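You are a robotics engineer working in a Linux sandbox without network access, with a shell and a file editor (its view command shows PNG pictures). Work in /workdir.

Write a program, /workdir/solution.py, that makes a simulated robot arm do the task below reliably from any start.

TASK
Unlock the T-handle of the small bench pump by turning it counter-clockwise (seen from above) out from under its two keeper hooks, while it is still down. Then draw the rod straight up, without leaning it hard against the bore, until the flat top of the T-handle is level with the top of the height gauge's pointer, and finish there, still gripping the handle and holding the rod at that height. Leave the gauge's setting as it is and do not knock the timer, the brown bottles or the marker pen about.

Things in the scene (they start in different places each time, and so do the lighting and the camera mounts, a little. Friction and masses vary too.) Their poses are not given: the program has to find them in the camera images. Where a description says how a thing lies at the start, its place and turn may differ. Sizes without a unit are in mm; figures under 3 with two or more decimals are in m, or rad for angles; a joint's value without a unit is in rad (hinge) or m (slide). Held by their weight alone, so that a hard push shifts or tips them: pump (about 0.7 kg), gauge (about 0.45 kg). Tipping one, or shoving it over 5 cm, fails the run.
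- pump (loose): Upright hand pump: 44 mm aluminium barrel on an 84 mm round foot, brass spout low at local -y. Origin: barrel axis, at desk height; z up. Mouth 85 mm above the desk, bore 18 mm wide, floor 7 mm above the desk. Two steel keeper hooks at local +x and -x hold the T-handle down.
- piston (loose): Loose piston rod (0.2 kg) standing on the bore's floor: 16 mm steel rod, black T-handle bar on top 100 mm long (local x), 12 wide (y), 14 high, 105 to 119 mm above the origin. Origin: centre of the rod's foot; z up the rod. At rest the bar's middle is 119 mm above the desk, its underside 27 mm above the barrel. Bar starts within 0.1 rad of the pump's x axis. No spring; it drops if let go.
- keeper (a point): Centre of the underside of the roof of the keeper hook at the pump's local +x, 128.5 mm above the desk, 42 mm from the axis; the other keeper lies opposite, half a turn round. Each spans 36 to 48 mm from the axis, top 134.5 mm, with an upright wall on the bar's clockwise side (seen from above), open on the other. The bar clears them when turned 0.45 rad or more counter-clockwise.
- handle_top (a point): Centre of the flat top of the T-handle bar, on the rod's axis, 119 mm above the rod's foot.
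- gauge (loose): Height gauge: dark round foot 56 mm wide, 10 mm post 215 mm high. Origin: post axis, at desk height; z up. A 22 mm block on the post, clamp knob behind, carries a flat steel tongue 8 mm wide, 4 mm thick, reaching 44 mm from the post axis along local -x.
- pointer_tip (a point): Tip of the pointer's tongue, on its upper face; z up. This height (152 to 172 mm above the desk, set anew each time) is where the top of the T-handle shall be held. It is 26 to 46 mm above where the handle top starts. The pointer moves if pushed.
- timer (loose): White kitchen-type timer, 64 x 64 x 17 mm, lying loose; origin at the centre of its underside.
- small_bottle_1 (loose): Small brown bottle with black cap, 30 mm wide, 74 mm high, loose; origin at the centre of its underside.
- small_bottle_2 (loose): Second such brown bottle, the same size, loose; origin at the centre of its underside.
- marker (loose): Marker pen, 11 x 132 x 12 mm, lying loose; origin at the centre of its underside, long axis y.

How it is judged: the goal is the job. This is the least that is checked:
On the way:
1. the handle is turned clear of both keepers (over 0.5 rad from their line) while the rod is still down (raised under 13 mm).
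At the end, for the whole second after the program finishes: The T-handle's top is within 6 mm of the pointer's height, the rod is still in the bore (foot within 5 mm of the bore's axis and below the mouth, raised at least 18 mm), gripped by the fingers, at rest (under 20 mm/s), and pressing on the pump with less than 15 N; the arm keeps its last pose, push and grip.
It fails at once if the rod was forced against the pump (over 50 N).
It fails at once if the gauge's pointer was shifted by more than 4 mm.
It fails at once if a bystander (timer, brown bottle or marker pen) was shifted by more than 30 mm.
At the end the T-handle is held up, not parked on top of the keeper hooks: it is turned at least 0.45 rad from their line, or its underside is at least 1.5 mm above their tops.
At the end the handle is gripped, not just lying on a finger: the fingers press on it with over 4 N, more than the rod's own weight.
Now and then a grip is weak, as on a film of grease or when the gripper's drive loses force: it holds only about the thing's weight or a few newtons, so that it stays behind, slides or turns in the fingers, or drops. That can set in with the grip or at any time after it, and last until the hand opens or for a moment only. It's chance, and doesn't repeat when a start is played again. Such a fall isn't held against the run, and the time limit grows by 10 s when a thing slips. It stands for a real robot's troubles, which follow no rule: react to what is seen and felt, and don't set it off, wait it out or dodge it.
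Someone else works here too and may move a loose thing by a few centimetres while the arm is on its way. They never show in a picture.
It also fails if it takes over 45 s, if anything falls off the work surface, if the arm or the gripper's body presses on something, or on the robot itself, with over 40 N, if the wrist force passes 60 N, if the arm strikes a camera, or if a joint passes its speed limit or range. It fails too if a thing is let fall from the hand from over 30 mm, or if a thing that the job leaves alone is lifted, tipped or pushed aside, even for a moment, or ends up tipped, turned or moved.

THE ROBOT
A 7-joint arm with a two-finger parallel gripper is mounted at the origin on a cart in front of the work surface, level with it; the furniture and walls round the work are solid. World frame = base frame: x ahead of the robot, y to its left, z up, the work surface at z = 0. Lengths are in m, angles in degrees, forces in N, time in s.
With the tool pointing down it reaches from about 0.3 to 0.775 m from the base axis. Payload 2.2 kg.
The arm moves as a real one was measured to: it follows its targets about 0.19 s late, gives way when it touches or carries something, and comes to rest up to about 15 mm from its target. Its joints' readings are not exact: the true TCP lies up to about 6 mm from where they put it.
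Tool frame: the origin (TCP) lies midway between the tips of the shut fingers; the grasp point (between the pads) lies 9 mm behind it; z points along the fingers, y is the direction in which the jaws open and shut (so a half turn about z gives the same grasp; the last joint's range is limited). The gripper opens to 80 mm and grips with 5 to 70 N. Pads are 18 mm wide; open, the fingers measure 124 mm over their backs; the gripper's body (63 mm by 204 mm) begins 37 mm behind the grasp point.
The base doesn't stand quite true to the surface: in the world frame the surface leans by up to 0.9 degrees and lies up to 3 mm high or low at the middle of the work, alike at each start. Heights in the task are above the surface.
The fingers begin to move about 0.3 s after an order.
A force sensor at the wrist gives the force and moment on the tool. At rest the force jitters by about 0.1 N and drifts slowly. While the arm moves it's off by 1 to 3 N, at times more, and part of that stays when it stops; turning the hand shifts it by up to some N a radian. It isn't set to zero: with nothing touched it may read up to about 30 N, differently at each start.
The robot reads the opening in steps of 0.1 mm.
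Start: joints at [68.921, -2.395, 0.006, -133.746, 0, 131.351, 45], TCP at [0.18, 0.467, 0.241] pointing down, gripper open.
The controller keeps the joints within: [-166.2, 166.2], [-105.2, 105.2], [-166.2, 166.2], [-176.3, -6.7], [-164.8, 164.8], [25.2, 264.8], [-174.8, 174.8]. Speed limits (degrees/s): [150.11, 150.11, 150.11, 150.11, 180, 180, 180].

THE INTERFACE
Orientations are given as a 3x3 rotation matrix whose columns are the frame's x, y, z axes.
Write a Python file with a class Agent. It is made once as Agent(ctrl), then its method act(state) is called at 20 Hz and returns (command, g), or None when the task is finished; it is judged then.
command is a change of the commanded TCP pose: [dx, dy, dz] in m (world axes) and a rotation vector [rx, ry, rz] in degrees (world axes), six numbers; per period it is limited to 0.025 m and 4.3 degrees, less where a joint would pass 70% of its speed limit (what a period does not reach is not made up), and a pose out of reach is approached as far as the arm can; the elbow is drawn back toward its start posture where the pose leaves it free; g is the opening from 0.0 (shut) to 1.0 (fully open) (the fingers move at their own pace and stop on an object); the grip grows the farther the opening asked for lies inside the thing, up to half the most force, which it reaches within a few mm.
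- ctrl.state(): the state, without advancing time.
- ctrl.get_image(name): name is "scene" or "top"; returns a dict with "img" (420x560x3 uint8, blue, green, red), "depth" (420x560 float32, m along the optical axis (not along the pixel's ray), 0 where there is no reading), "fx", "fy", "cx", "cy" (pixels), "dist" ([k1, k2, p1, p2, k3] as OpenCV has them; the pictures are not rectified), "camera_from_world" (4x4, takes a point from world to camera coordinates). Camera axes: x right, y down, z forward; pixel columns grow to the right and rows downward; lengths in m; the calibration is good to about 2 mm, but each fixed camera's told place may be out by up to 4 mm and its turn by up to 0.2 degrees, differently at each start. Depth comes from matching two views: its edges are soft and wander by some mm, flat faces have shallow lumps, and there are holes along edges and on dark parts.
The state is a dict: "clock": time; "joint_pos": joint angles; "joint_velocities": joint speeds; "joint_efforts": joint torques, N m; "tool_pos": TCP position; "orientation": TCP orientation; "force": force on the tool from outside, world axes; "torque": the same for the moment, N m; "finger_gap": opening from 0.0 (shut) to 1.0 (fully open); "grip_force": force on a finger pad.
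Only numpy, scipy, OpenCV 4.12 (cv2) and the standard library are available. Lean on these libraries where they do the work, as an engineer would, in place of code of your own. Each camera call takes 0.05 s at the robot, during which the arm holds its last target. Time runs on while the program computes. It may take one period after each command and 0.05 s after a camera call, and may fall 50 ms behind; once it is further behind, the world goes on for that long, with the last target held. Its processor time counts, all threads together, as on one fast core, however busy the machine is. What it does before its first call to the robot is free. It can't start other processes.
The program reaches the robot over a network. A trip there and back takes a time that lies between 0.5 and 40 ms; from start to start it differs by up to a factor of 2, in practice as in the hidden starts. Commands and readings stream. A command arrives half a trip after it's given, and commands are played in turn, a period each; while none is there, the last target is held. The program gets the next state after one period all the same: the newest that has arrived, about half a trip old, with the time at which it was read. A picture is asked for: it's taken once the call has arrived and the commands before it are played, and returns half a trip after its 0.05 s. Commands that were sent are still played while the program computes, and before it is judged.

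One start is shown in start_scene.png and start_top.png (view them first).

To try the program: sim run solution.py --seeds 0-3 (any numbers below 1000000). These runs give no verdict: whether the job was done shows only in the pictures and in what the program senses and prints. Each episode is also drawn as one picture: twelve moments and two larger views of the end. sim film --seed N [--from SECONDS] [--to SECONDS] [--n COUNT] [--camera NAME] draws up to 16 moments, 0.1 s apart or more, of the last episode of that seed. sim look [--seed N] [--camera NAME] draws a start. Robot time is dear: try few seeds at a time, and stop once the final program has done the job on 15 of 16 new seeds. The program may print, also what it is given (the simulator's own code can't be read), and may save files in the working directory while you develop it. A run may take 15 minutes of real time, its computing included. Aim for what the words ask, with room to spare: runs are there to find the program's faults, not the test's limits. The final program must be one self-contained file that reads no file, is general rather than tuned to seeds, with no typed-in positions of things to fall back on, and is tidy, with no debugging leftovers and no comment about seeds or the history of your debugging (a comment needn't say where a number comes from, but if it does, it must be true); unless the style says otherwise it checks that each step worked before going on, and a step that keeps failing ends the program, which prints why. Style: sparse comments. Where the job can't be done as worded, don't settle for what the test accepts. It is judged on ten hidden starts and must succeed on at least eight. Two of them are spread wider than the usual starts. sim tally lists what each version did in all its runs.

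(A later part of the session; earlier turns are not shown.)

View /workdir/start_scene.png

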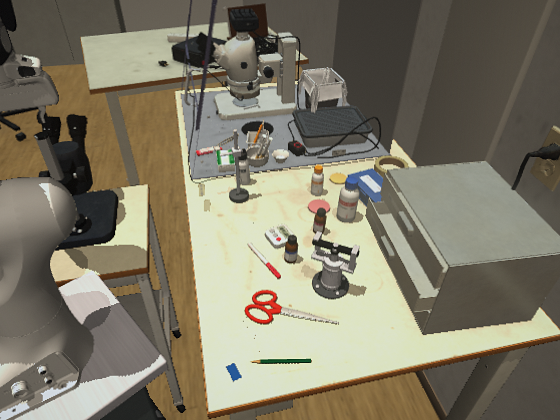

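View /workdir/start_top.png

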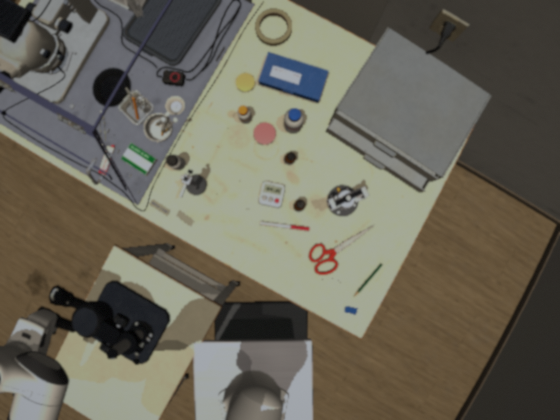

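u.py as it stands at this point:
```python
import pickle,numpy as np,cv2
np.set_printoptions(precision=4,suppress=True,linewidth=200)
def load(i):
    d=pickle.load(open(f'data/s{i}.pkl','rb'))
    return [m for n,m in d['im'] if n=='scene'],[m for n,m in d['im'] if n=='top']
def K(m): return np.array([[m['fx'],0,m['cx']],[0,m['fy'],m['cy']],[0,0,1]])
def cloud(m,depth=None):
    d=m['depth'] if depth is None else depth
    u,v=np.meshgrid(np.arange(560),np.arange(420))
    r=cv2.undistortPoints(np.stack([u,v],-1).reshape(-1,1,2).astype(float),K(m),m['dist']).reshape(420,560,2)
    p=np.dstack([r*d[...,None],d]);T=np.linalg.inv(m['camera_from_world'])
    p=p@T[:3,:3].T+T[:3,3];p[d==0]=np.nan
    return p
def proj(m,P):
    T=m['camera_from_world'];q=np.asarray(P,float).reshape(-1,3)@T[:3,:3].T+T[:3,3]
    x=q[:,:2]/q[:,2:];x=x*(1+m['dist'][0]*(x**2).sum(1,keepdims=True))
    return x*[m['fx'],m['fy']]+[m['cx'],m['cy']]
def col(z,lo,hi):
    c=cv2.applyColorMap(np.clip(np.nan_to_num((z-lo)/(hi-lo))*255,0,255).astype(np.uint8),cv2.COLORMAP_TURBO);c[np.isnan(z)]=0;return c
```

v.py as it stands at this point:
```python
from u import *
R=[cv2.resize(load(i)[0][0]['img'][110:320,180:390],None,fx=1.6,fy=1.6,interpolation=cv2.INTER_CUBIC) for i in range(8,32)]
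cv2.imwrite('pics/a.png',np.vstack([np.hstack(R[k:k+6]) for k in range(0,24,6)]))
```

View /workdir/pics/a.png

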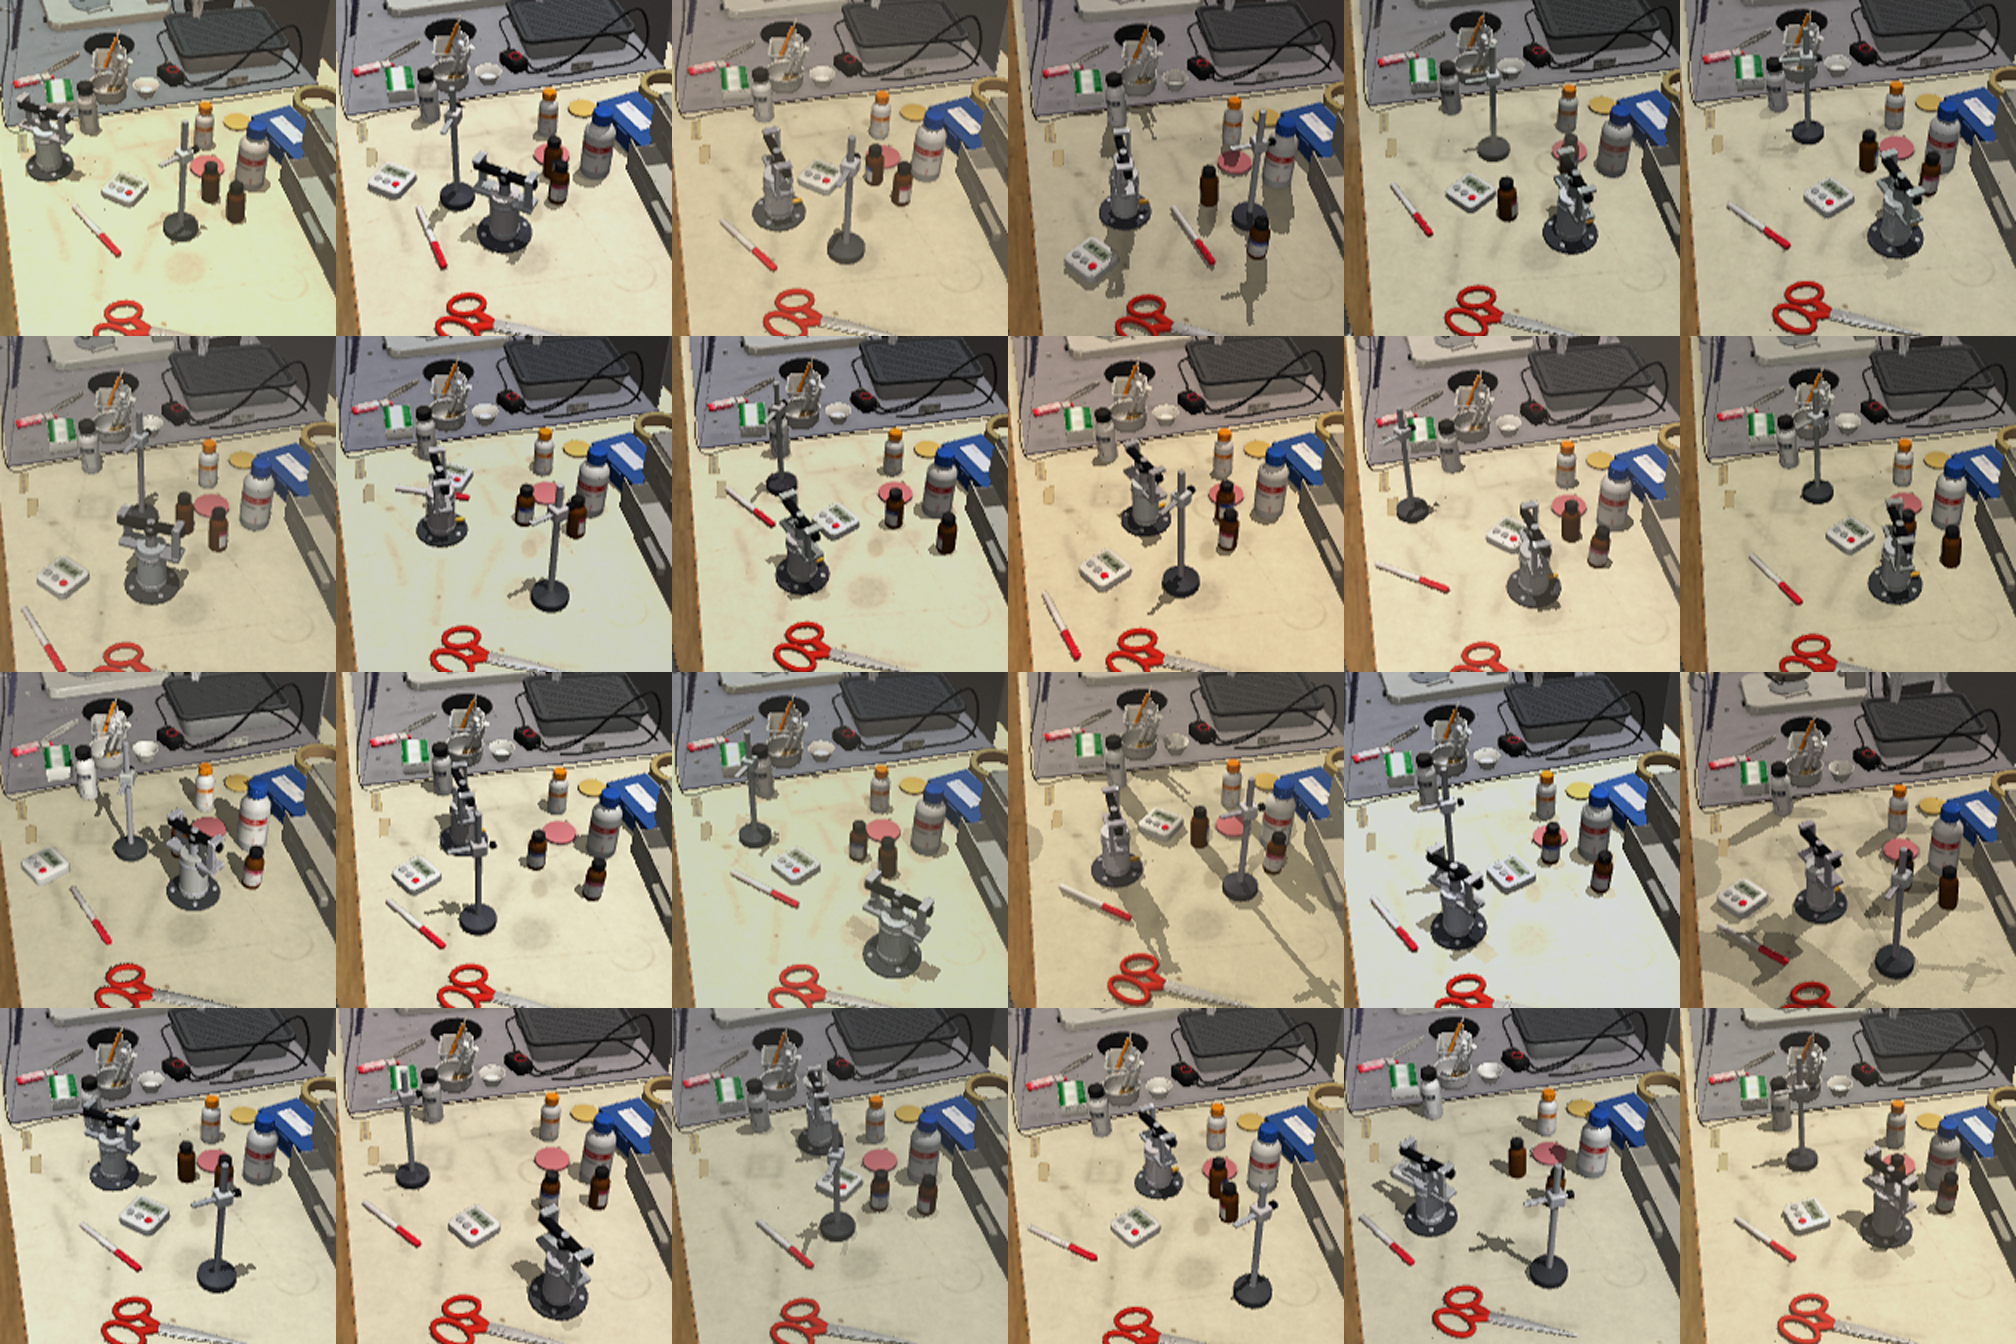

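```bash
cd /workdir; cat > vis.py <<'E'
import cv2
import numpy as np
from scipy.optimize import minimize
from scipy.spatial.transform import Rotation

MM = 1e-3
BLACK, DARK, GREY, BRIGHT = 0, 1, 2, 3


def turn(a):
    c, s = np.cos(a), np.sin(a)
    return np.array([[c, -s, 0], [s, c, 0], [0, 0, 1]])


def sample(img, uv):
    """Bilinear lookup at pixel positions of shape (n, m, 2)."""
    return cv2.remap(img, uv.astype(np.float32), None, cv2.INTER_LINEAR, borderMode=cv2.BORDER_REPLICATE)


class View:
    """One picture, with its camera placed in the desk's frame."""

    def __init__(self, shot, world_from_desk=np.eye(4)):
        self.f = np.array([shot["fx"], shot["fy"]])
        self.c = np.array([shot["cx"], shot["cy"]])
        self.dist = np.asarray(shot["dist"], float)
        self.depth = shot["depth"]
        pose = shot["camera_from_world"] @ world_from_desk
        self.R, self.t = pose[:3, :3], pose[:3, 3]
        self.eye = -self.R.T @ self.t
        self.log = np.log(shot["img"].astype(np.float32) + 25)
        self.grey = self.log.mean(2)

    def project(self, p):
        q = p @ self.R.T + self.t
        x = q[..., :2] / q[..., 2:]
        r2 = x[..., :1] ** 2 + x[..., 1:] ** 2
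        return x * (1 + r2 * (self.dist[0] + r2 * self.dist[1])) * self.f + self.c

    def cloud(self, step=1):
        v, u = np.nonzero(self.depth[::step, ::step])
        u, v = u * step, v * step
        K = np.array([[self.f[0], 0, self.c[0]], [0, self.f[1], self.c[1]], [0, 0, 1]])
        xy = cv2.undistortPoints(np.c_[u, v].astype(float)[:, None], K, self.dist)[:, 0]
        return (np.c_[xy, np.ones(len(xy))] * self.depth[v, u][:, None] - self.t) @ self.R


class Box:
    def __init__(self, x, y, z, top, side, weight=1.0):
        self.lo, self.hi = np.array([x, y, z], float).T * MM
        self.top, self.side, self.weight = top, side, weight

    def edges(self, eye):
        for k in range(3):
            n = max(2, round((self.hi[k] - self.lo[k]) / (2 * MM)))
            along = self.lo[k] + (np.arange(n) + 0.5) / n * (self.hi[k] - self.lo[k])
            for a in (self.lo, self.hi):
                for b in (self.lo, self.hi):
                    p = np.empty((n, 3))
                    p[:, k], p[:, k - 1], p[:, k - 2] = along, a[k - 1], b[k - 2]
                    yield p, np.tile(np.eye(3)[k], (n, 1))

    def span(self, eye, rays):
        a, b = (self.lo[:2] - eye[:2]) / rays[:, :2], (self.hi[:2] - eye[:2]) / rays[:, :2]
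        return np.minimum(a, b).max(1), np.maximum(a, b).min(1)


class Disc:
    """Upright cylinder."""

    def __init__(self, width, z, top, side, weight=1.0, at=(0, 0)):
        self.r, self.at = width / 2 * MM, np.array(at) * MM
        self.lo, self.hi = (np.r_[self.at, h * MM] for h in z)
        self.top, self.side, self.weight = top, side, weight

    def edges(self, eye):
        a = np.linspace(0, 2 * np.pi, round(np.pi * self.r / MM), endpoint=False)
        out = np.c_[np.cos(a), np.sin(a), 0 * a]
        for centre in (self.lo, self.hi):
            yield centre + self.r * out, np.cross([0, 0, 1], out)
        across = np.cross([0, 0, 1], eye - self.lo)
        column = np.linspace(self.lo, self.hi, max(2, round((self.hi[2] - self.lo[2]) / (3 * MM))))
        for s in (-1, 1):
            yield column + s * self.r * across / np.linalg.norm(across), np.tile([0, 0, 1.0], (len(column), 1))

    def span(self, eye, rays):
        o, d = eye[:2] - self.at, rays[:, :2]
        a, b = (d * d).sum(1), d @ o
        root = b * b - a * (o @ o - self.r ** 2)
        half = np.sqrt(np.maximum(root, 0))
        return np.where(root > 0, (-b - half) / a, np.inf), (-b + half) / a


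def cast(parts, eye, points):
    """Distance (1 = at the point), shade and part number of what the eye meets toward each point."""
    rays = points - eye + 1e-9
    reach, shade, which = np.full(len(rays), np.inf), np.full(len(rays), -1), np.full(len(rays), -1)
    for i, (solid, R, t, _) in enumerate(parts):
        o, d = (eye - t) @ R, rays @ R
        near, far = solid.span(o, d)
        a, b = (solid.lo[2] - o[2]) / d[:, 2], (solid.hi[2] - o[2]) / d[:, 2]
        lid = np.minimum(a, b)
        enter = np.maximum(near, lid)
        hit = (enter < np.minimum(far, np.maximum(a, b))) & (enter < reach)
        reach[hit], which[hit] = enter[hit], i
        shade[hit] = np.where(lid > near, solid.top, solid.side)[hit]
    return reach, shade, which


def placed(solids, x, y, z, yaw, group=0):
    return [(s, turn(yaw), np.array([x, y, z]), group) for s in solids]


class Outline:
    """The edges of some parts that a view should show, and which side of each should be brighter."""

    def __init__(self, view, parts, others=(), gap=0.8):
        self.view = view
        rows = []
        for solid, R, t, group in parts:
            if solid.weight:
                for p, along in solid.edges((view.eye - t) @ R):
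                    rows.append(np.c_[p @ R.T + t, along @ R.T, np.tile([solid.weight, group], (len(p), 1))])
        rows = np.concatenate(rows)
        p, along = rows[:, :3], rows[:, 3:6]
        distance = np.linalg.norm(p - view.eye, axis=1)
        across = np.cross((p - view.eye) / distance[:, None], along)
        length = np.linalg.norm(across, axis=1)
        across *= 0.7 * MM / (length[:, None] + 1e-9)
        scene = list(parts) + list(others)
        reach, shade, which = (a.reshape(2, -1) for a in cast(scene, view.eye, np.r_[p + across, p - across]))
        seen = abs(reach.min(0) - 1) * distance < 3 * MM
        behind = (shade < 0) | (which >= len(parts))
        shade = np.where(behind, np.where(shade < 0, 2.8, shade), shade)
        step = shade[0] - shade[1]
        keep = seen & (abs(step) > 0.1)
        normal = view.project(p + across) - view.project(p)
        normal *= gap / (np.linalg.norm(normal, axis=1, keepdims=True) + 1e-12)
        self.points, self.normal = p[keep], normal[keep]
        self.sign = np.sign(step[keep])
        self.either = abs(step[keep]) < 0.5
        self.weight = (rows[:, 6] * length)[keep]
        self.group = rows[keep, 7]

    def contrast(self, points, blur=None):
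        """How well each edge point shows, for sets of moved points of shape (n, m, 3)."""
        uv = self.view.project(points)
        img = self.view.log if blur is None else blur
        step = sample(img, uv + self.normal) - sample(img, uv - self.normal)
        bright = (step[..., 0] + step[..., 1] + step[..., 2]) / 3
        hue = abs(step[..., 0] - step[..., 2])
        signed = np.where(self.either, abs(bright) + hue, bright * self.sign)
        signed = np.maximum(signed, -0.4 * signed)
        return signed / (signed + 0.5)
E
cat > coarse.py <<'E'
from vis import *
def desk_frame(shots):
    planes=[]
    for shot in shots:
        p=View(shot).cloud(3)
        r=np.hypot(p[:,0],p[:,1])
        p=p[(r>.3)&(r<.8)&(abs(p[:,2])<.025)&(abs(p[:,1])<p[:,0])]
        A=np.c_[p[:,0]-.5,p[:,1],np.ones(len(p))];k=np.ones(len(p),bool)
        for tol in (.012,.008,.006,.006):
            c=np.linalg.lstsq(A[k],p[k,2],rcond=None)[0];k=abs(A@c-p[:,2])<tol
        planes.append(c)
    a,b,c=np.mean(planes,0)
    T=np.eye(4);T[:3,:3]=Rotation.from_rotvec([b,-a,0]).as_matrix();T[2,3]=c-.5*a
    return T
CELL=.003
GX,GY=np.meshgrid(np.arange(.22,.85,CELL),np.arange(-.5,.5,CELL),indexing='ij')
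def ring(view,r,z):
    img=sample(view.grey,view.project(np.dstack([GX,GY,GX*0+z])))
    tot=0
    for a in np.arange(24)*np.pi/12:
        d=np.array([np.sin(a),np.cos(a)])/CELL
        sh=lambda q:cv2.warpAffine(img,np.c_[np.eye(2),-q*d],img.shape[::-1],borderMode=cv2.BORDER_REPLICATE)
        tot=tot+np.clip(sh(r+.005)-sh(r-.005),-.1,.4)
    return tot/24/.4
def count(p,lo,hi,r):
    p=p[(p[:,2]>lo)&(p[:,2]<hi)]
    H=np.histogram2d(p[:,0],p[:,1],GX.shape,[[GX[0,0]-CELL/2,GX[-1,0]+CELL/2],[GY[0,0]-CELL/2,GY[0,-1]+CELL/2]])[0]
    return cv2.GaussianBlur(H,(0,0),r/CELL)*2*np.pi*(r/CELL)**2
if __name__=='__main__':
    from u import load
    import pickle,time
    out=[]
    for i in range(32):
        S,T=load(i);t0=time.time();D=desk_frame([S[0],T[0]]);s,t=View(S[0],D),View(T[0],D)
        cs,ct=s.cloud(),t.cloud();c=np.r_[cs,ct]
        res=[]
        for r,z,lo,hi,n in((.042,.005,.085,.14,200),(.028,.008,.145,.2,15)):
            a,b=ring(t,r,z),cv2.dilate(ring(s,r,z),np.ones((5,5)))
            e=np.minimum(count(c,lo,hi,.015)/n,1)
            sc=(a+.5*b)*(.3+.7*e);k=np.unravel_index(sc.argmax(),sc.shape)
            sec=sc[np.hypot(GX-GX[k],GY-GY[k])>.04].max()
            res+=[GX[k],GY[k],sc[k],sec,e[k]]
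        print(i,np.round(res,3),'d %.3f az %.0f'%(np.hypot(res[0]-res[5],res[1]-res[6]),np.degrees(np.arctan2(res[6]-res[1],res[5]-res[0]))),np.degrees(D[2,:2]).round(2),round(D[2,3]+.5*D[2,0],4),round(time.time()-t0,2))
        out.append((D,res[:2],res[5:7]))
    pickle.dump(out,open('data/coarse.pkl','wb'))
E
python3 coarse.py
```

```text
0 [ 0.541  0.157  1.017  0.552  0.737  0.526 -0.131  1.31   0.696  1.   ] d 0.288 az -93 [0.52 0.39] 0.0033 0.22
1 [ 0.541 -0.071  1.33   0.679  1.     0.535  0.094  1.164  0.695  1.   ] d 0.165 az 92 [0.55 0.42] -0.0028 0.25
2 [ 0.547  0.043  1.05   0.52   0.804  0.562 -0.068  1.116  0.712  1.   ] d 0.112 az -82 [0.66 0.36] 0.0034 0.24
3 [ 0.529 -0.224  1.182  0.506  1.     0.553 -0.008  1.307  0.717  1.   ] d 0.217 az 84 [ 0.6 -0. ] 0.0016 0.24
4 [ 0.664  0.073  1.092  0.455  0.777  0.526 -0.245  1.256  0.716  1.   ] d 0.347 az -113 [0.57 0.19] 0.0004 0.16
5 [ 0.451 -0.104  1.286  0.49   1.     0.469  0.133  1.287  0.737  1.   ] d 0.238 az 86 [0.46 0.21] 0.0025 0.15
6 [ 0.499  0.019  0.989  0.489  0.91   0.466 -0.077  1.396  0.718  1.   ] d 0.102 az -109 [0.58 0.11] 0.0003 0.16
7 [ 0.595 -0.233  1.133  0.522  1.     0.628  0.094  1.268  0.769  1.   ] d 0.329 az 84 [0.6  0.21] 0.0033 0.16
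8 [ 0.505  0.151  1.127  0.511  1.     0.559 -0.119  1.178  0.712  1.   ] d 0.275 az -79 [0.65 0.16] 0.0004 0.15
9 [ 0.52  -0.116  1.25   0.602  1.     0.523 -0.008  1.201  0.74   1.   ] d 0.108 az 88 [0.56 0.33] 0.0001 0.16
10 [ 0.484 -0.023  1.192  0.516  0.923  0.505 -0.155  1.164  0.69   1.   ] d 0.134 az -81 [0.59 0.32] 0.0017 0.16
11 [ 0.481 -0.008  1.07   0.461  0.821  0.613 -0.155  1.206  0.725  1.   ] d 0.198 az -48 [0.51 0.17] -0.0004 0.16
12 [ 0.568 -0.176  1.254  0.525  1.     0.61   0.046  1.168  0.713  1.   ] d 0.226 az 79 [0.69 0.26] -0.0034 0.16
13 [ 0.553 -0.188  1.159  0.495  1.     0.616  0.085  1.197  0.715  1.   ] d 0.280 az 77 [0.74 0.15] 0.0026 0.15
14 [ 0.505 -0.104  1.281  0.569  1.     0.592  0.019  1.043  0.661  1.   ] d 0.151 az 55 [0.44 0.32] -0.0015 0.16
15 [ 0.508  0.013  0.974  0.491  0.762  0.526 -0.206  1.199  0.686  1.   ] d 0.220 az -85 [0.58 0.33] -0.0 0.15
16 [ 0.454 -0.089  1.334  0.621  1.     0.565  0.109  1.259  0.707  1.   ] d 0.227 az 61 [0.64 0.25] -0.0035 0.15
17 [ 0.559  0.013  1.128  0.592  1.     0.502 -0.14   1.278  0.695  1.   ] d 0.163 az -110 [0.43 0.21] -0.0044 0.16
18 [ 0.526 -0.134  1.238  0.456  0.996  0.499  0.133  1.307  0.675  1.   ] d 0.268 az 96 [0.42 0.29] -0.0016 0.16
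19 [ 0.559 -0.164  1.238  0.55   0.987  0.607  0.085  1.131  0.757  1.   ] d 0.254 az 79 [0.53 0.23] -0.0035 0.15
20 [ 0.568 -0.137  1.2    0.394  1.     0.571  0.01   1.147  0.721  1.   ] d 0.147 az 89 [0.58 0.14] 0.0076 0.16
21 [ 0.565  0.055  0.921  0.675  0.756  0.463 -0.101  1.424  0.802  1.   ] d 0.186 az -123 [0.75 0.36] 0.0087 0.16
22 [ 0.508 -0.239  1.187  0.551  1.     0.529  0.094  1.215  0.777  1.   ] d 0.334 az 86 [0.58 0.24] 0.0056 0.16
23 [ 0.484  0.001  1.067  0.36   0.818  0.601 -0.164  1.18   0.719  1.   ] d 0.202 az -55 [0.64 0.28] 0.004 0.16
24 [ 0.445 -0.083  1.24   0.578  1.     0.514  0.007  1.252  0.728  1.   ] d 0.113 az 53 [0.54 0.11] -0.0042 0.15
25 [ 0.508 -0.053  1.23   0.375  1.     0.508 -0.218  1.256  0.718  1.   ] d 0.165 az -90 [0.52 0.19] 0.0013 0.15
26 [ 0.556  0.058  1.072  0.534  1.     0.505 -0.218  1.145  0.678  1.   ] d 0.281 az -100 [0.52 0.31] -0.0037 0.15
27 [ 0.502 -0.251  1.198  0.686  1.     0.499  0.076  1.217  0.8    1.   ] d 0.327 az 91 [0.63 0.12] 0.0026 0.15
28 [ 0.676  0.079  0.951  0.604  0.679  0.538 -0.098  1.312  0.727  1.   ] d 0.224 az -128 [0.55 0.42] -0.0016 0.15
29 [ 0.601  0.007  1.048  0.464  0.842  0.538 -0.26   1.249  0.718  1.   ] d 0.274 az -103 [0.66 0.3 ] 0.0034 0.16
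30 [ 0.448 -0.023  1.276  0.567  1.     0.499 -0.227  1.336  0.715  1.   ] d 0.210 az -76 [0.63 0.27] 0.0012 0.16
31 [ 0.577 -0.143  1.221  0.657  1.     0.583  0.076  1.156  0.776  1.   ] d 0.219 az 88 [0.66 0.27] 0.0085 0.15
```

```bash
cd /workdir; cat > fit.py <<'E'
from vis import *
from u import load
import pickle,time,itertools,sys
PD=dict(fh=7,pw=15,pl=48,p0=79,p1=85,w0=-17,w1=-11,r1=10,cap=11,hub=18,h0=106,h1=112,col=46,c0=76)
GD=dict(fh=12,bw=11,b0=-12,b1=8,k0=17,k1=26,kw=5.5,kz=-2,tl=44,t1=0,ph=215,fw=56)
def pump(q,d=PD):
    x,y,yaw,by=q
    body=[Disc(84,(0,d['fh']),DARK,DARK),Disc(44,(d['fh'],d['c0']),GREY,GREY),Disc(d['col'],(d['c0'],85),BRIGHT,GREY,.5),Box((-d['pl'],d['pl']),(-d['pw'],d['pw']),(d['p0'],d['p1']-.1),2.4,GREY,.7)]
    hook=[Box((36,48),(d['w0'],d['w1']),(85,128.5),GREY,GREY),Box((36,48),(d['w0'],d['r1']),(128.5,134.5),BRIGHT,GREY)]
    bar=[Box((-50,50),(-6,6),(112,126),BLACK,BLACK),Disc(d['cap'],(125,126.5),BRIGHT,BRIGHT),Disc(d['hub'],(d['h0'],d['h1']),BLACK,BLACK,.5),Disc(16,(60,d['h0']),GREY,GREY,.5)]
    return placed(body+hook,x,y,0,yaw)+placed(hook,x,y,0,yaw+np.pi)+placed(bar,x,y,0,by,1)
def gauge(q,d=GD):
    x,y,yaw,h=q
    st=[Disc(d['fw'],(0,d['fh']),DARK,DARK-.01),Disc(10,(d['fh'],d['ph']),BRIGHT,1.4)]
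    b=d['bw']
    sl=[Box((-b,b),(-b,b),(d['b0'],d['b1']),BRIGHT,GREY),Box((-d['tl'],-b),(-4,4),(-4,0),BRIGHT,GREY),Box((d['k0'],d['k1']),(-d['kw'],d['kw']),(d['kz']-d['kw'],d['kz']+d['kw']),BLACK,BLACK)]
    return placed(st,x,y,0,yaw)+placed(sl,x,y,h,yaw,1)
def score(o,q0,Q,kind,blur=None):
    Q=np.atleast_2d(Q).astype(np.float32);d=Q-np.float32(q0)
    p=np.float32(o.points-[q0[0],q0[1],0]);g=np.float32(o.group)
    a=d[:,2:3]+(0*g if kind is gauge else g*(d[:,3:4]-d[:,2:3]))
    c,s=np.cos(a),np.sin(a)
    P=np.stack([Q[:,:1]+c*p[:,0]-s*p[:,1],Q[:,1:2]+s*p[:,0]+c*p[:,1],p[:,2]+(g*d[:,3:4] if kind is gauge else 0*a)],-1)
    return o.contrast(P,blur)@o.weight/o.weight.sum()
def climb(f,q,step,n):
    q=np.array(q,float);M=np.array(list(itertools.product(*[(-1,0,1) if s else (0,) for s in step])))*step
    for _ in range(n):
        for _ in range(4):
            s=f(q+M);k=s.argmax();q=q+M[k]
            if not M[k].any():break
        M=M/2
    return q,s[k]
def grid(*a): return np.array(list(itertools.product(*a)))
def fit(v,kind,q,step,n=4,others=(),gap=.8,d=None):
    o=Outline(v,kind(q) if d is None else kind(q,d),others,gap);q0=np.array(q)
    return climb(lambda Q:score(o,q0,Q,kind),q,step,n)
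def draw(v,img,parts,others=(),z=8,w=60,h=100):
    o=Outline(v,parts,others);uv=v.project(o.points);c=((uv.max(0)+uv.min(0))/2).round().astype(int)-[w//2,h//2]
    im=cv2.resize(img[c[1]:c[1]+h,c[0]:c[0]+w],None,fx=z,fy=z,interpolation=cv2.INTER_CUBIC)
    for p,e in zip(uv,o.either): cv2.circle(im,tuple(((p-c+.5)*z-.5).round().astype(int)),1,(255,0,255) if e else (0,255,0),-1)
    return im
if __name__=='__main__':
    C=pickle.load(open('data/coarse.pkl','rb'));out=[]
    for i in range(32):
        S,T=load(i);D,pp,gg=C[i];s,t=View(S[0],D),View(T[0],D);t0=time.time()
        pt=max((fit(t,pump,[*pp,a,a],[.002,.002,.1,.1],1,gap=1.2) for a in np.arange(0,np.pi,.4)),key=lambda r:r[1])
        pt=fit(t,pump,pt[0],[.001,.001,.04,.04],gap=1.2)
        gt=max((fit(t,gauge,[*gg,a,.162],[.002,.002,.1,0],1,gap=1.2) for a in np.arange(-np.pi,np.pi,.4)),key=lambda r:r[1])
        gt=fit(t,gauge,gt[0],[.001,.001,.04,0],gap=1.2)
        o=Outline(s,pump(pt[0]),gauge(gt[0]));r=np.arange(-.016,.0161,.002);Q=pt[0]+grid(r,r,[0],[0]);q=Q[score(o,pt[0],Q,pump).argmax()]
        ps=fit(s,pump,q,[.001,.001,.04,.04],others=gauge(gt[0]))
        g0=gt[0]+np.r_[ps[0][:2]-pt[0][:2],0,0]
        o=Outline(s,gauge(g0),pump(ps[0]));r=np.arange(-.004,.0041,.002);Q=g0+grid(r,r,[-.1,0,.1],np.arange(-.014,.0141,.002));q=Q[score(o,g0,Q,gauge).argmax()]
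        gs=fit(s,gauge,q,[.001,.001,.04,.001],others=pump(ps[0]))
        print(i,'P',np.degrees([*pt[0][2:],*ps[0][2:]]).round(1),((ps[0]-pt[0])[:2]*1e3).round(1),np.round([pt[1],ps[1]],2),'G',np.degrees([gt[0][2],gs[0][2]]).round(),((gs[0]-gt[0])[:2]*1e3).round(1),'h %.1f'%(gs[0][3]*1e3),np.round([gt[1],gs[1]],2),round(time.time()-t0,2))
        out.append((pt[0],ps[0],gt[0],gs[0]))
    pickle.dump(out,open('data/fine.pkl','wb'))
E
python3 fit.py
cat > v.py <<'E'
from fit import *
C=pickle.load(open('data/coarse.pkl','rb'));F=pickle.load(open('data/fine.pkl','rb'))
A=[];B=[]
for i in (0,2,5,22):
    S,T=load(i);s=View(S[0],C[i][0]);A.append(draw(s,S[0]['img'],gauge(F[i][3])))
for i in (1,3,5,22):
    S,T=load(i);s=View(S[0],C[i][0]);B.append(draw(s,S[0]['img'],pump(F[i][1])))
cv2.imwrite('pics/a.png',np.vstack([np.hstack(A),np.hstack(B)]))
E
python3 v.py
```

View /workdir/pics/a.png

```text
0 P [54.1 62.2 58.4 60.7] [-4.1 -0.3] [0.4  0.44] G [15. 14.] [-2.9 -1.5] h 151.8 [0.39 0.36] 0.32
1 P [118.6 120.9 121.5 118.9] [ 6.8 -2. ] [0.36 0.5 ] G [-6. -3.] [ 6.3 -1.5] h 168.1 [0.35 0.43] 0.3
2 P [60.4 63.3 62.5 62.5] [-8.5 -0.3] [0.36 0.48] G [-31. -30.] [-7.4  0.8] h 164.9 [0.37 0.42] 0.45
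3 P [95.4 96.8 95.7 94.3] [-1.2  2.3] [0.37 0.5 ] G [-23. -21.] [-0.6  2.5] h 163.1 [0.4  0.48] 0.47
4 P [60.7 58.7 61.9 61.9] [1.  1.8] [0.36 0.43] G [-21. -21.] [3.4 0.1] h 167.8 [0.35 0.41] 0.33
5 P [71.9 74.8 76.8 75.9] [ 0.9 -1.3] [0.36 0.46] G [-31. -30.] [ 0.  -0.7] h 170.0 [0.37 0.46] 0.45
6 P [78.8 78.5 81.4 77.9] [2.4 4.6] [0.32 0.44] G [-12. -10.] [2.5 5.3] h 171.0 [0.4  0.46] 0.43
7 P [67.6 71.9 71.6 69.3] [-6.5 -3.5] [0.38 0.44] G [23. 23.] [-5.1 -4.2] h 159.0 [0.38 0.45] 0.45
8 P [112.  107.1 110.6 105.4] [4.4 2.4] [0.37 0.44] G [-8. -8.] [5.4 2.6] h 155.2 [0.41 0.4 ] 0.42
9 P [104.9 106.  109.1 103.4] [-4.9  2.9] [0.37 0.49] G [28. 30.] [-4.8  3.9] h 168.1 [0.41 0.5 ] 0.43
10 P [63.3 67.  65.9 68.2] [1.5 2.4] [0.33 0.4 ] G [24. 23.] [2.6 2.6] h 165.6 [0.34 0.38] 0.42
11 P [55.9 59.  57.6 60.4] [1.1 0.6] [0.36 0.48] G [-26. -25.] [1.4 0.5] h 157.1 [0.36 0.38] 0.34
12 P [63.  67.9 63.6 66.7] [ 3.5 -2.1] [0.37 0.45] G [-27. -27.] [ 2.9 -0.9] h 155.4 [0.36 0.44] 0.35
13 P [69.  71.9 73.3 70.2] [-3.5 -0.9] [0.34 0.48] G [-35. -37.] [-3.4  0.2] h 158.6 [0.33 0.45] 0.36
14 P [113.4 117.2 115.2 117.7] [3.4 2.1] [0.36 0.41] G [16. 15.] [4.3 3.5] h 164.6 [0.41 0.33] 0.36
15 P [58.2 60.4 58.4 59.9] [ 2.9 -3.4] [0.33 0.49] G [-10. -10.] [ 2.1 -3. ] h 170.6 [0.31 0.48] 0.32
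16 P [76.5 77.6 79.9 75.9] [7.  8.4] [0.37 0.5 ] G [25. 23.] [7.4 8.5] h 164.8 [0.38 0.48] 0.32
17 P [78.5 78.5 81.9 76.8] [7.1 4.9] [0.33 0.48] G [8. 8.] [7.6 5.9] h 171.8 [0.36 0.46] 0.33
18 P [56.4 69.  61.3 65.6] [ 1.2 -5.6] [0.36 0.41] G [4. 4.] [ 2.2 -4.2] h 168.4 [0.36 0.4 ] 0.32
19 P [55.6 61.  61.3 61.3] [-3.6 -2.9] [0.36 0.49] G [ 4. -0.] [-4.6 -2.3] h 163.1 [0.33 0.45] 0.37
20 P [88.2 90.5 92.5 89.7] [-2.8 -2.4] [0.36 0.41] G [35. 32.] [-1.  -0.9] h 149.2 [0.37 0.34] 0.33
21 P [60.7 67.  62.2 68.5] [-5.1 -4.8] [0.31 0.5 ] G [-27. -28.] [-3.  -3.6] h 154.4 [0.38 0.48] 0.3
22 P [100.  101.4 100.6  99.7] [-7.3 -2.9] [0.38 0.39] G [23. 24.] [-7.2 -4.2] h 156.6 [0.35 0.4 ] 0.3
23 P [61.  62.5 63.6 61.9] [-4.4 -0.5] [0.36 0.42] G [-20. -19.] [-3.   0.4] h 160.0 [0.36 0.38] 0.42
24 P [87.4 95.1 86.2 93.4] [ 1.3 -3.4] [0.33 0.5 ] G [-30. -29.] [ 1.3 -3.9] h 152.6 [0.34 0.44] 0.28
25 P [77.6 81.1 81.4 79.4] [-1.4 -4.9] [0.32 0.46] G [21. 19.] [-1.5 -3.8] h 165.9 [0.31 0.43] 0.32
26 P [103.4 109.7 104.9 108.3] [0.8 1.6] [0.32 0.48] G [-23. -23.] [3.  2.9] h 162.0 [0.35 0.49] 0.32
27 P [75.6 83.4 78.8 79.6] [-4.5  1.5] [0.39 0.48] G [-22. -23.] [-3.   0.5] h 166.9 [0.37 0.42] 0.32
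28 P [61.  63.  59.  62.2] [-0.4 -1.9] [0.39 0.42] G [31. 32.] [-0.2 -1.4] h 152.9 [0.42 0.42] 0.28
29 P [71.  80.8 73.9 79.4] [ 6.5 -6.2] [0.33 0.46] G [-7. -9.] [ 6.2 -5.9] h 168.2 [0.34 0.47] 0.3
30 P [97.1 99.7 96.8 99.4] [5.1 2.6] [0.34 0.46] G [-27. -26.] [6.4 3. ] h 157.6 [0.36 0.45] 0.29
31 P [84.8 92.5 88.5 89.7] [-8.9 -6.6] [0.38 0.42] G [-22. -23.] [-9.2 -6.3] h 154.0 [0.38 0.38] 0.32
```

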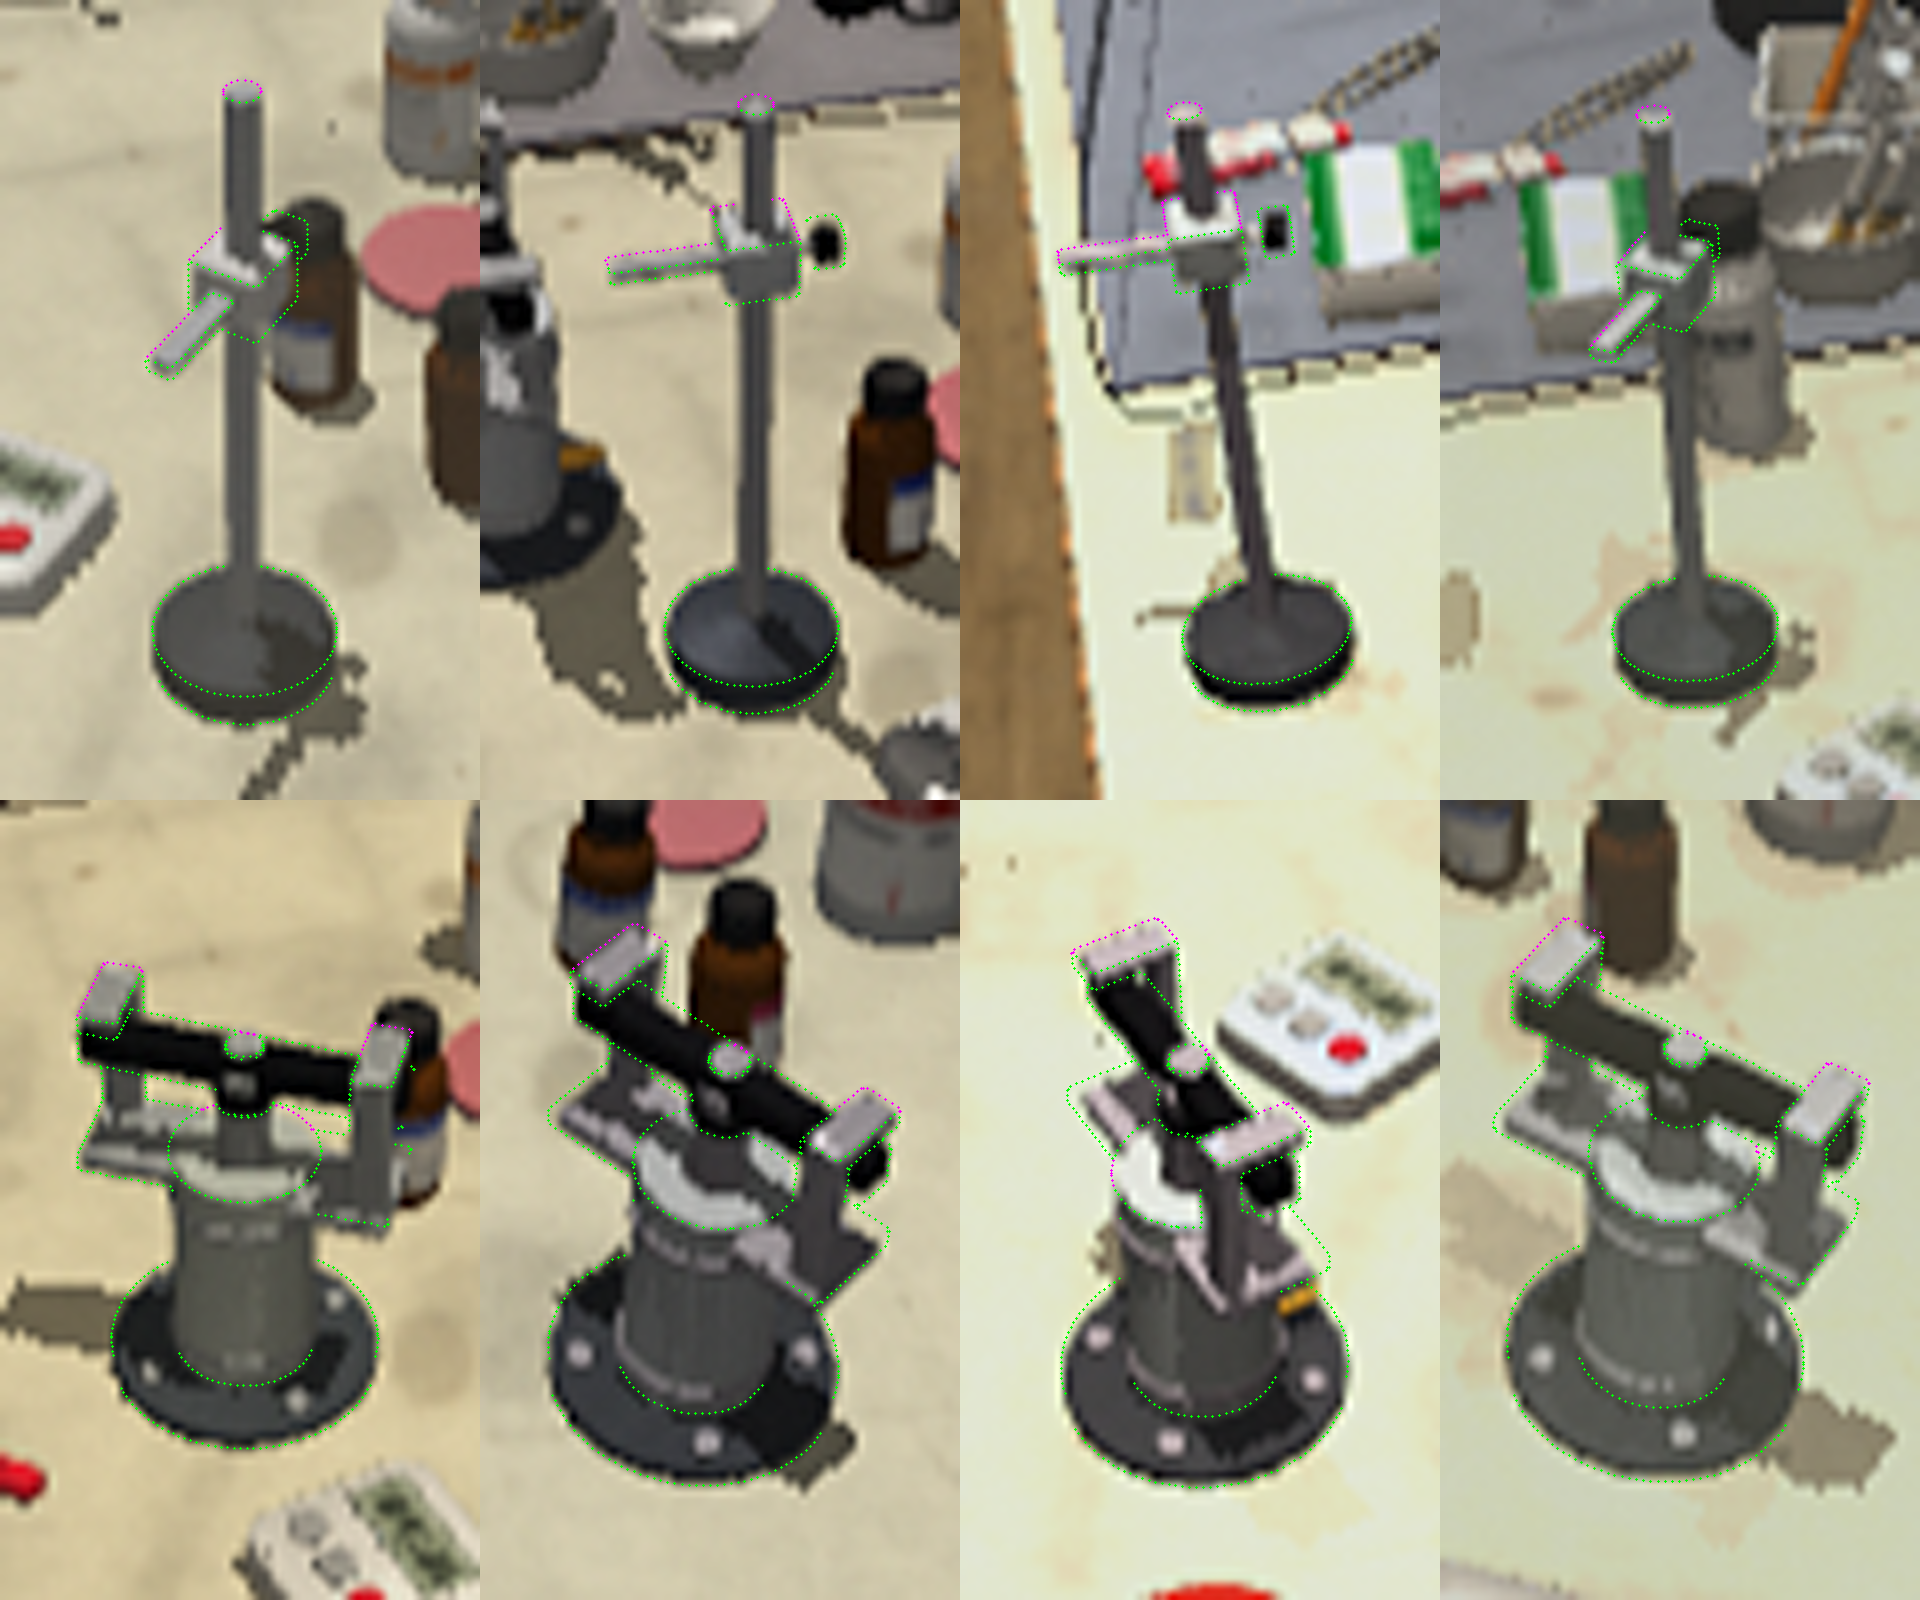

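```bash
cd /workdir; python3 - <<'E'
s=open('vis.py').read()
s=s.replace("""        seen = abs(reach.min(0) - 1) * distance < 3 * MM
""","""        own = np.where(reach[0] < reach[1], which[0], which[1]) == rows[:, 8]
        seen = own & (abs(reach.min(0) - 1) * distance < np.where(abs(along[:, 2]) > 0.9, 8, 3) * MM)
        seen |= abs(reach.min(0) - 1) * distance < 2 * MM
""").replace("for solid, R, t, group in parts:","for i, (solid, R, t, group) in enumerate(parts):").replace("np.tile([solid.weight, group]","np.tile([solid.weight, group, i]").replace("+ 25)","+ 60)").replace("signed + 0.5","signed + 0.4")
open('vis.py','w').write(s)
E
python3 fit.py >/dev/null
cat > cal.py <<'E'
from fit import *
from multiprocessing import Pool
cv2.setNumThreads(1)
C=pickle.load(open('data/coarse.pkl','rb'));F=pickle.load(open('data/fine.pkl','rb'))
V=[View(load(i)[0][0],C[i][0]) for i in range(32)]
def one(a):
    i,k,d,q=a
    kind,oth=((pump,gauge(F[i][3])),(gauge,pump(F[i][1])))[k]
    return fit(V[i],kind,q,[.0005,.0005,.01,.0005 if k else .01],2,oth,d=d)
with Pool(4) as P:
  for k,d,keys in((1,GD,'fh b0 b1 k0 k1 kw kz bw tl ph fw'),(0,PD,'fh pw pl p0 w0 w1 r1 cap hub h0 col c0')):
    Q=[f[1+2*k] for f in F]
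    def ev(d):
        r=P.map(one,[(i,k,d,Q[i]) for i in range(32)]);return np.mean([x[1] for x in r]),[x[0] for x in r]
    for it in range(2):
        for n in keys.split():
            vs=d[n]+np.array([-2,-1,0,1,2])*(1 if it==0 else .5);rs=[ev({**d,n:v}) for v in vs];j=np.argmax([r[0] for r in rs])
            print(n,vs[j],np.round([r[0] for r in rs],4))
            if n not in('bw','tl','ph','fw'): d[n]=float(vs[j]);Q=rs[j][1]
    print(d)
    if k: print(np.sort([q[3]*1e3 for q in Q]).round(1))
E
OMP_NUM_THREADS=1 OPENBLAS_NUM_THREADS=1 python3 cal.py
```

```text
fh 12 [0.439  0.4403 0.4404 0.439  0.436 ]
b0 -10 [0.4365 0.4386 0.4403 0.4417 0.4432]
b1 7 [0.4453 0.4456 0.4434 0.4394 0.4346]
k0 18 [0.4429 0.4443 0.4455 0.4457 0.4451]
k1 24 [0.4479 0.4476 0.4457 0.443  0.4389]
kw 4.5 [0.4503 0.4506 0.4478 0.4431 0.437 ]
kz -1 [0.449  0.4501 0.4509 0.451  0.4506]
bw 10 [0.4449 0.4521 0.4509 0.4404 0.4274]
tl 43 [0.4506 0.4512 0.4509 0.4487 0.4464]
ph 213 [0.4533 0.4528 0.4509 0.4484 0.4452]
fw 55 [0.451  0.4523 0.4509 0.447  0.4404]
fh 11.5 [0.4509 0.4512 0.4509 0.4505 0.4499]
b0 -9.5 [0.4492 0.4497 0.4508 0.4511 0.4511]
b1 7.0 [0.4505 0.451  0.451  0.4508 0.449 ]
k0 17.0 [0.4515 0.4514 0.4512 0.4509 0.4505]
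k1 24.5 [0.4507 0.4512 0.4515 0.4518 0.4517]
kw 3.5 [0.4525 0.4523 0.4516 0.4501 0.4475]
kz -1.0 [0.4519 0.4525 0.4528 0.4527 0.4526]
bw 10.5 [0.4532 0.454  0.4528 0.4477 0.4423]
tl 43.5 [0.4529 0.453  0.4528 0.4514 0.4506]
ph 214.0 [0.4549 0.4539 0.4528 0.4514 0.45  ]
fw 55.0 [0.4535 0.4534 0.4528 0.4515 0.4494]
{'fh': 11.5, 'bw': 11, 'b0': -9.5, 'b1': 7.0, 'k0': 17.0, 'k1': 24.5, 'kw': 3.5, 'kz': -1.0, 'tl': 44, 't1': 0, 'ph': 215, 'fw': 56}
[150.5 151.9 153.  153.  153.8 154.2 155.  155.9 156.9 157.  158.2 158.4 159.2 159.6 161.8 162.2 163.4 164.1 165.1 165.4 166.4 166.6 166.6 166.6 167.6 168.2 168.4 168.9 169.5 169.8 170.6 171.9]
fh 5 [0.4486 0.4484 0.4474 0.4451 0.4403]
pw 13 [0.4528 0.4511 0.4486 0.446  0.4438]
pl 46 [0.4544 0.4542 0.4527 0.4518 0.4496]
p0 77 [0.4551 0.4551 0.4545 0.4541 0.4527]
w0 -15 [0.4433 0.4494 0.4549 0.4583 0.4605]
w1 -9 [0.4559 0.4586 0.4611 0.4627 0.4633]
r1 9 [0.4636 0.4643 0.4633 0.4603 0.4559]
cap 12 [0.4599 0.4621 0.4642 0.4654 0.4643]
hub 19 [0.4647 0.4651 0.4654 0.4656 0.4655]
h0 106 [0.465  0.4652 0.4654 0.4654 0.4651]
col 44 [0.4677 0.4669 0.4655 0.4644 0.4631]
c0 78 [0.4676 0.4676 0.4676 0.4677 0.4678]
fh 5.5 [0.466  0.4671 0.4678 0.4679 0.4678]
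pw 12.5 [0.469  0.469  0.468  0.4669 0.4659]
pl 46.0 [0.4683 0.4687 0.4689 0.4688 0.4684]
p0 76.0 [0.4697 0.4695 0.4689 0.4683 0.4681]
w0 -14.5 [0.4678 0.4691 0.4698 0.4702 0.47  ]
w1 -8.5 [0.4694 0.4701 0.4705 0.4706 0.4705]
r1 9.5 [0.4696 0.4701 0.4705 0.4706 0.4701]
cap 12.0 [0.4696 0.4701 0.4707 0.4701 0.4695]
hub 19.5 [0.4705 0.4705 0.4707 0.4707 0.4706]
h0 107.0 [0.4705 0.4706 0.4707 0.4708 0.4708]
col 44.0 [0.4702 0.4707 0.4707 0.4701 0.4695]
c0 78.0 [0.4706 0.4706 0.4707 0.4707 0.4707]
{'fh': 5.5, 'pw': 12.5, 'pl': 46.0, 'p0': 76.0, 'p1': 85, 'w0': -14.5, 'w1': -8.5, 'r1': 9.5, 'cap': 12.0, 'hub': 19.5, 'h0': 107.0, 'h1': 112, 'col': 44.0, 'c0': 78.0}
```

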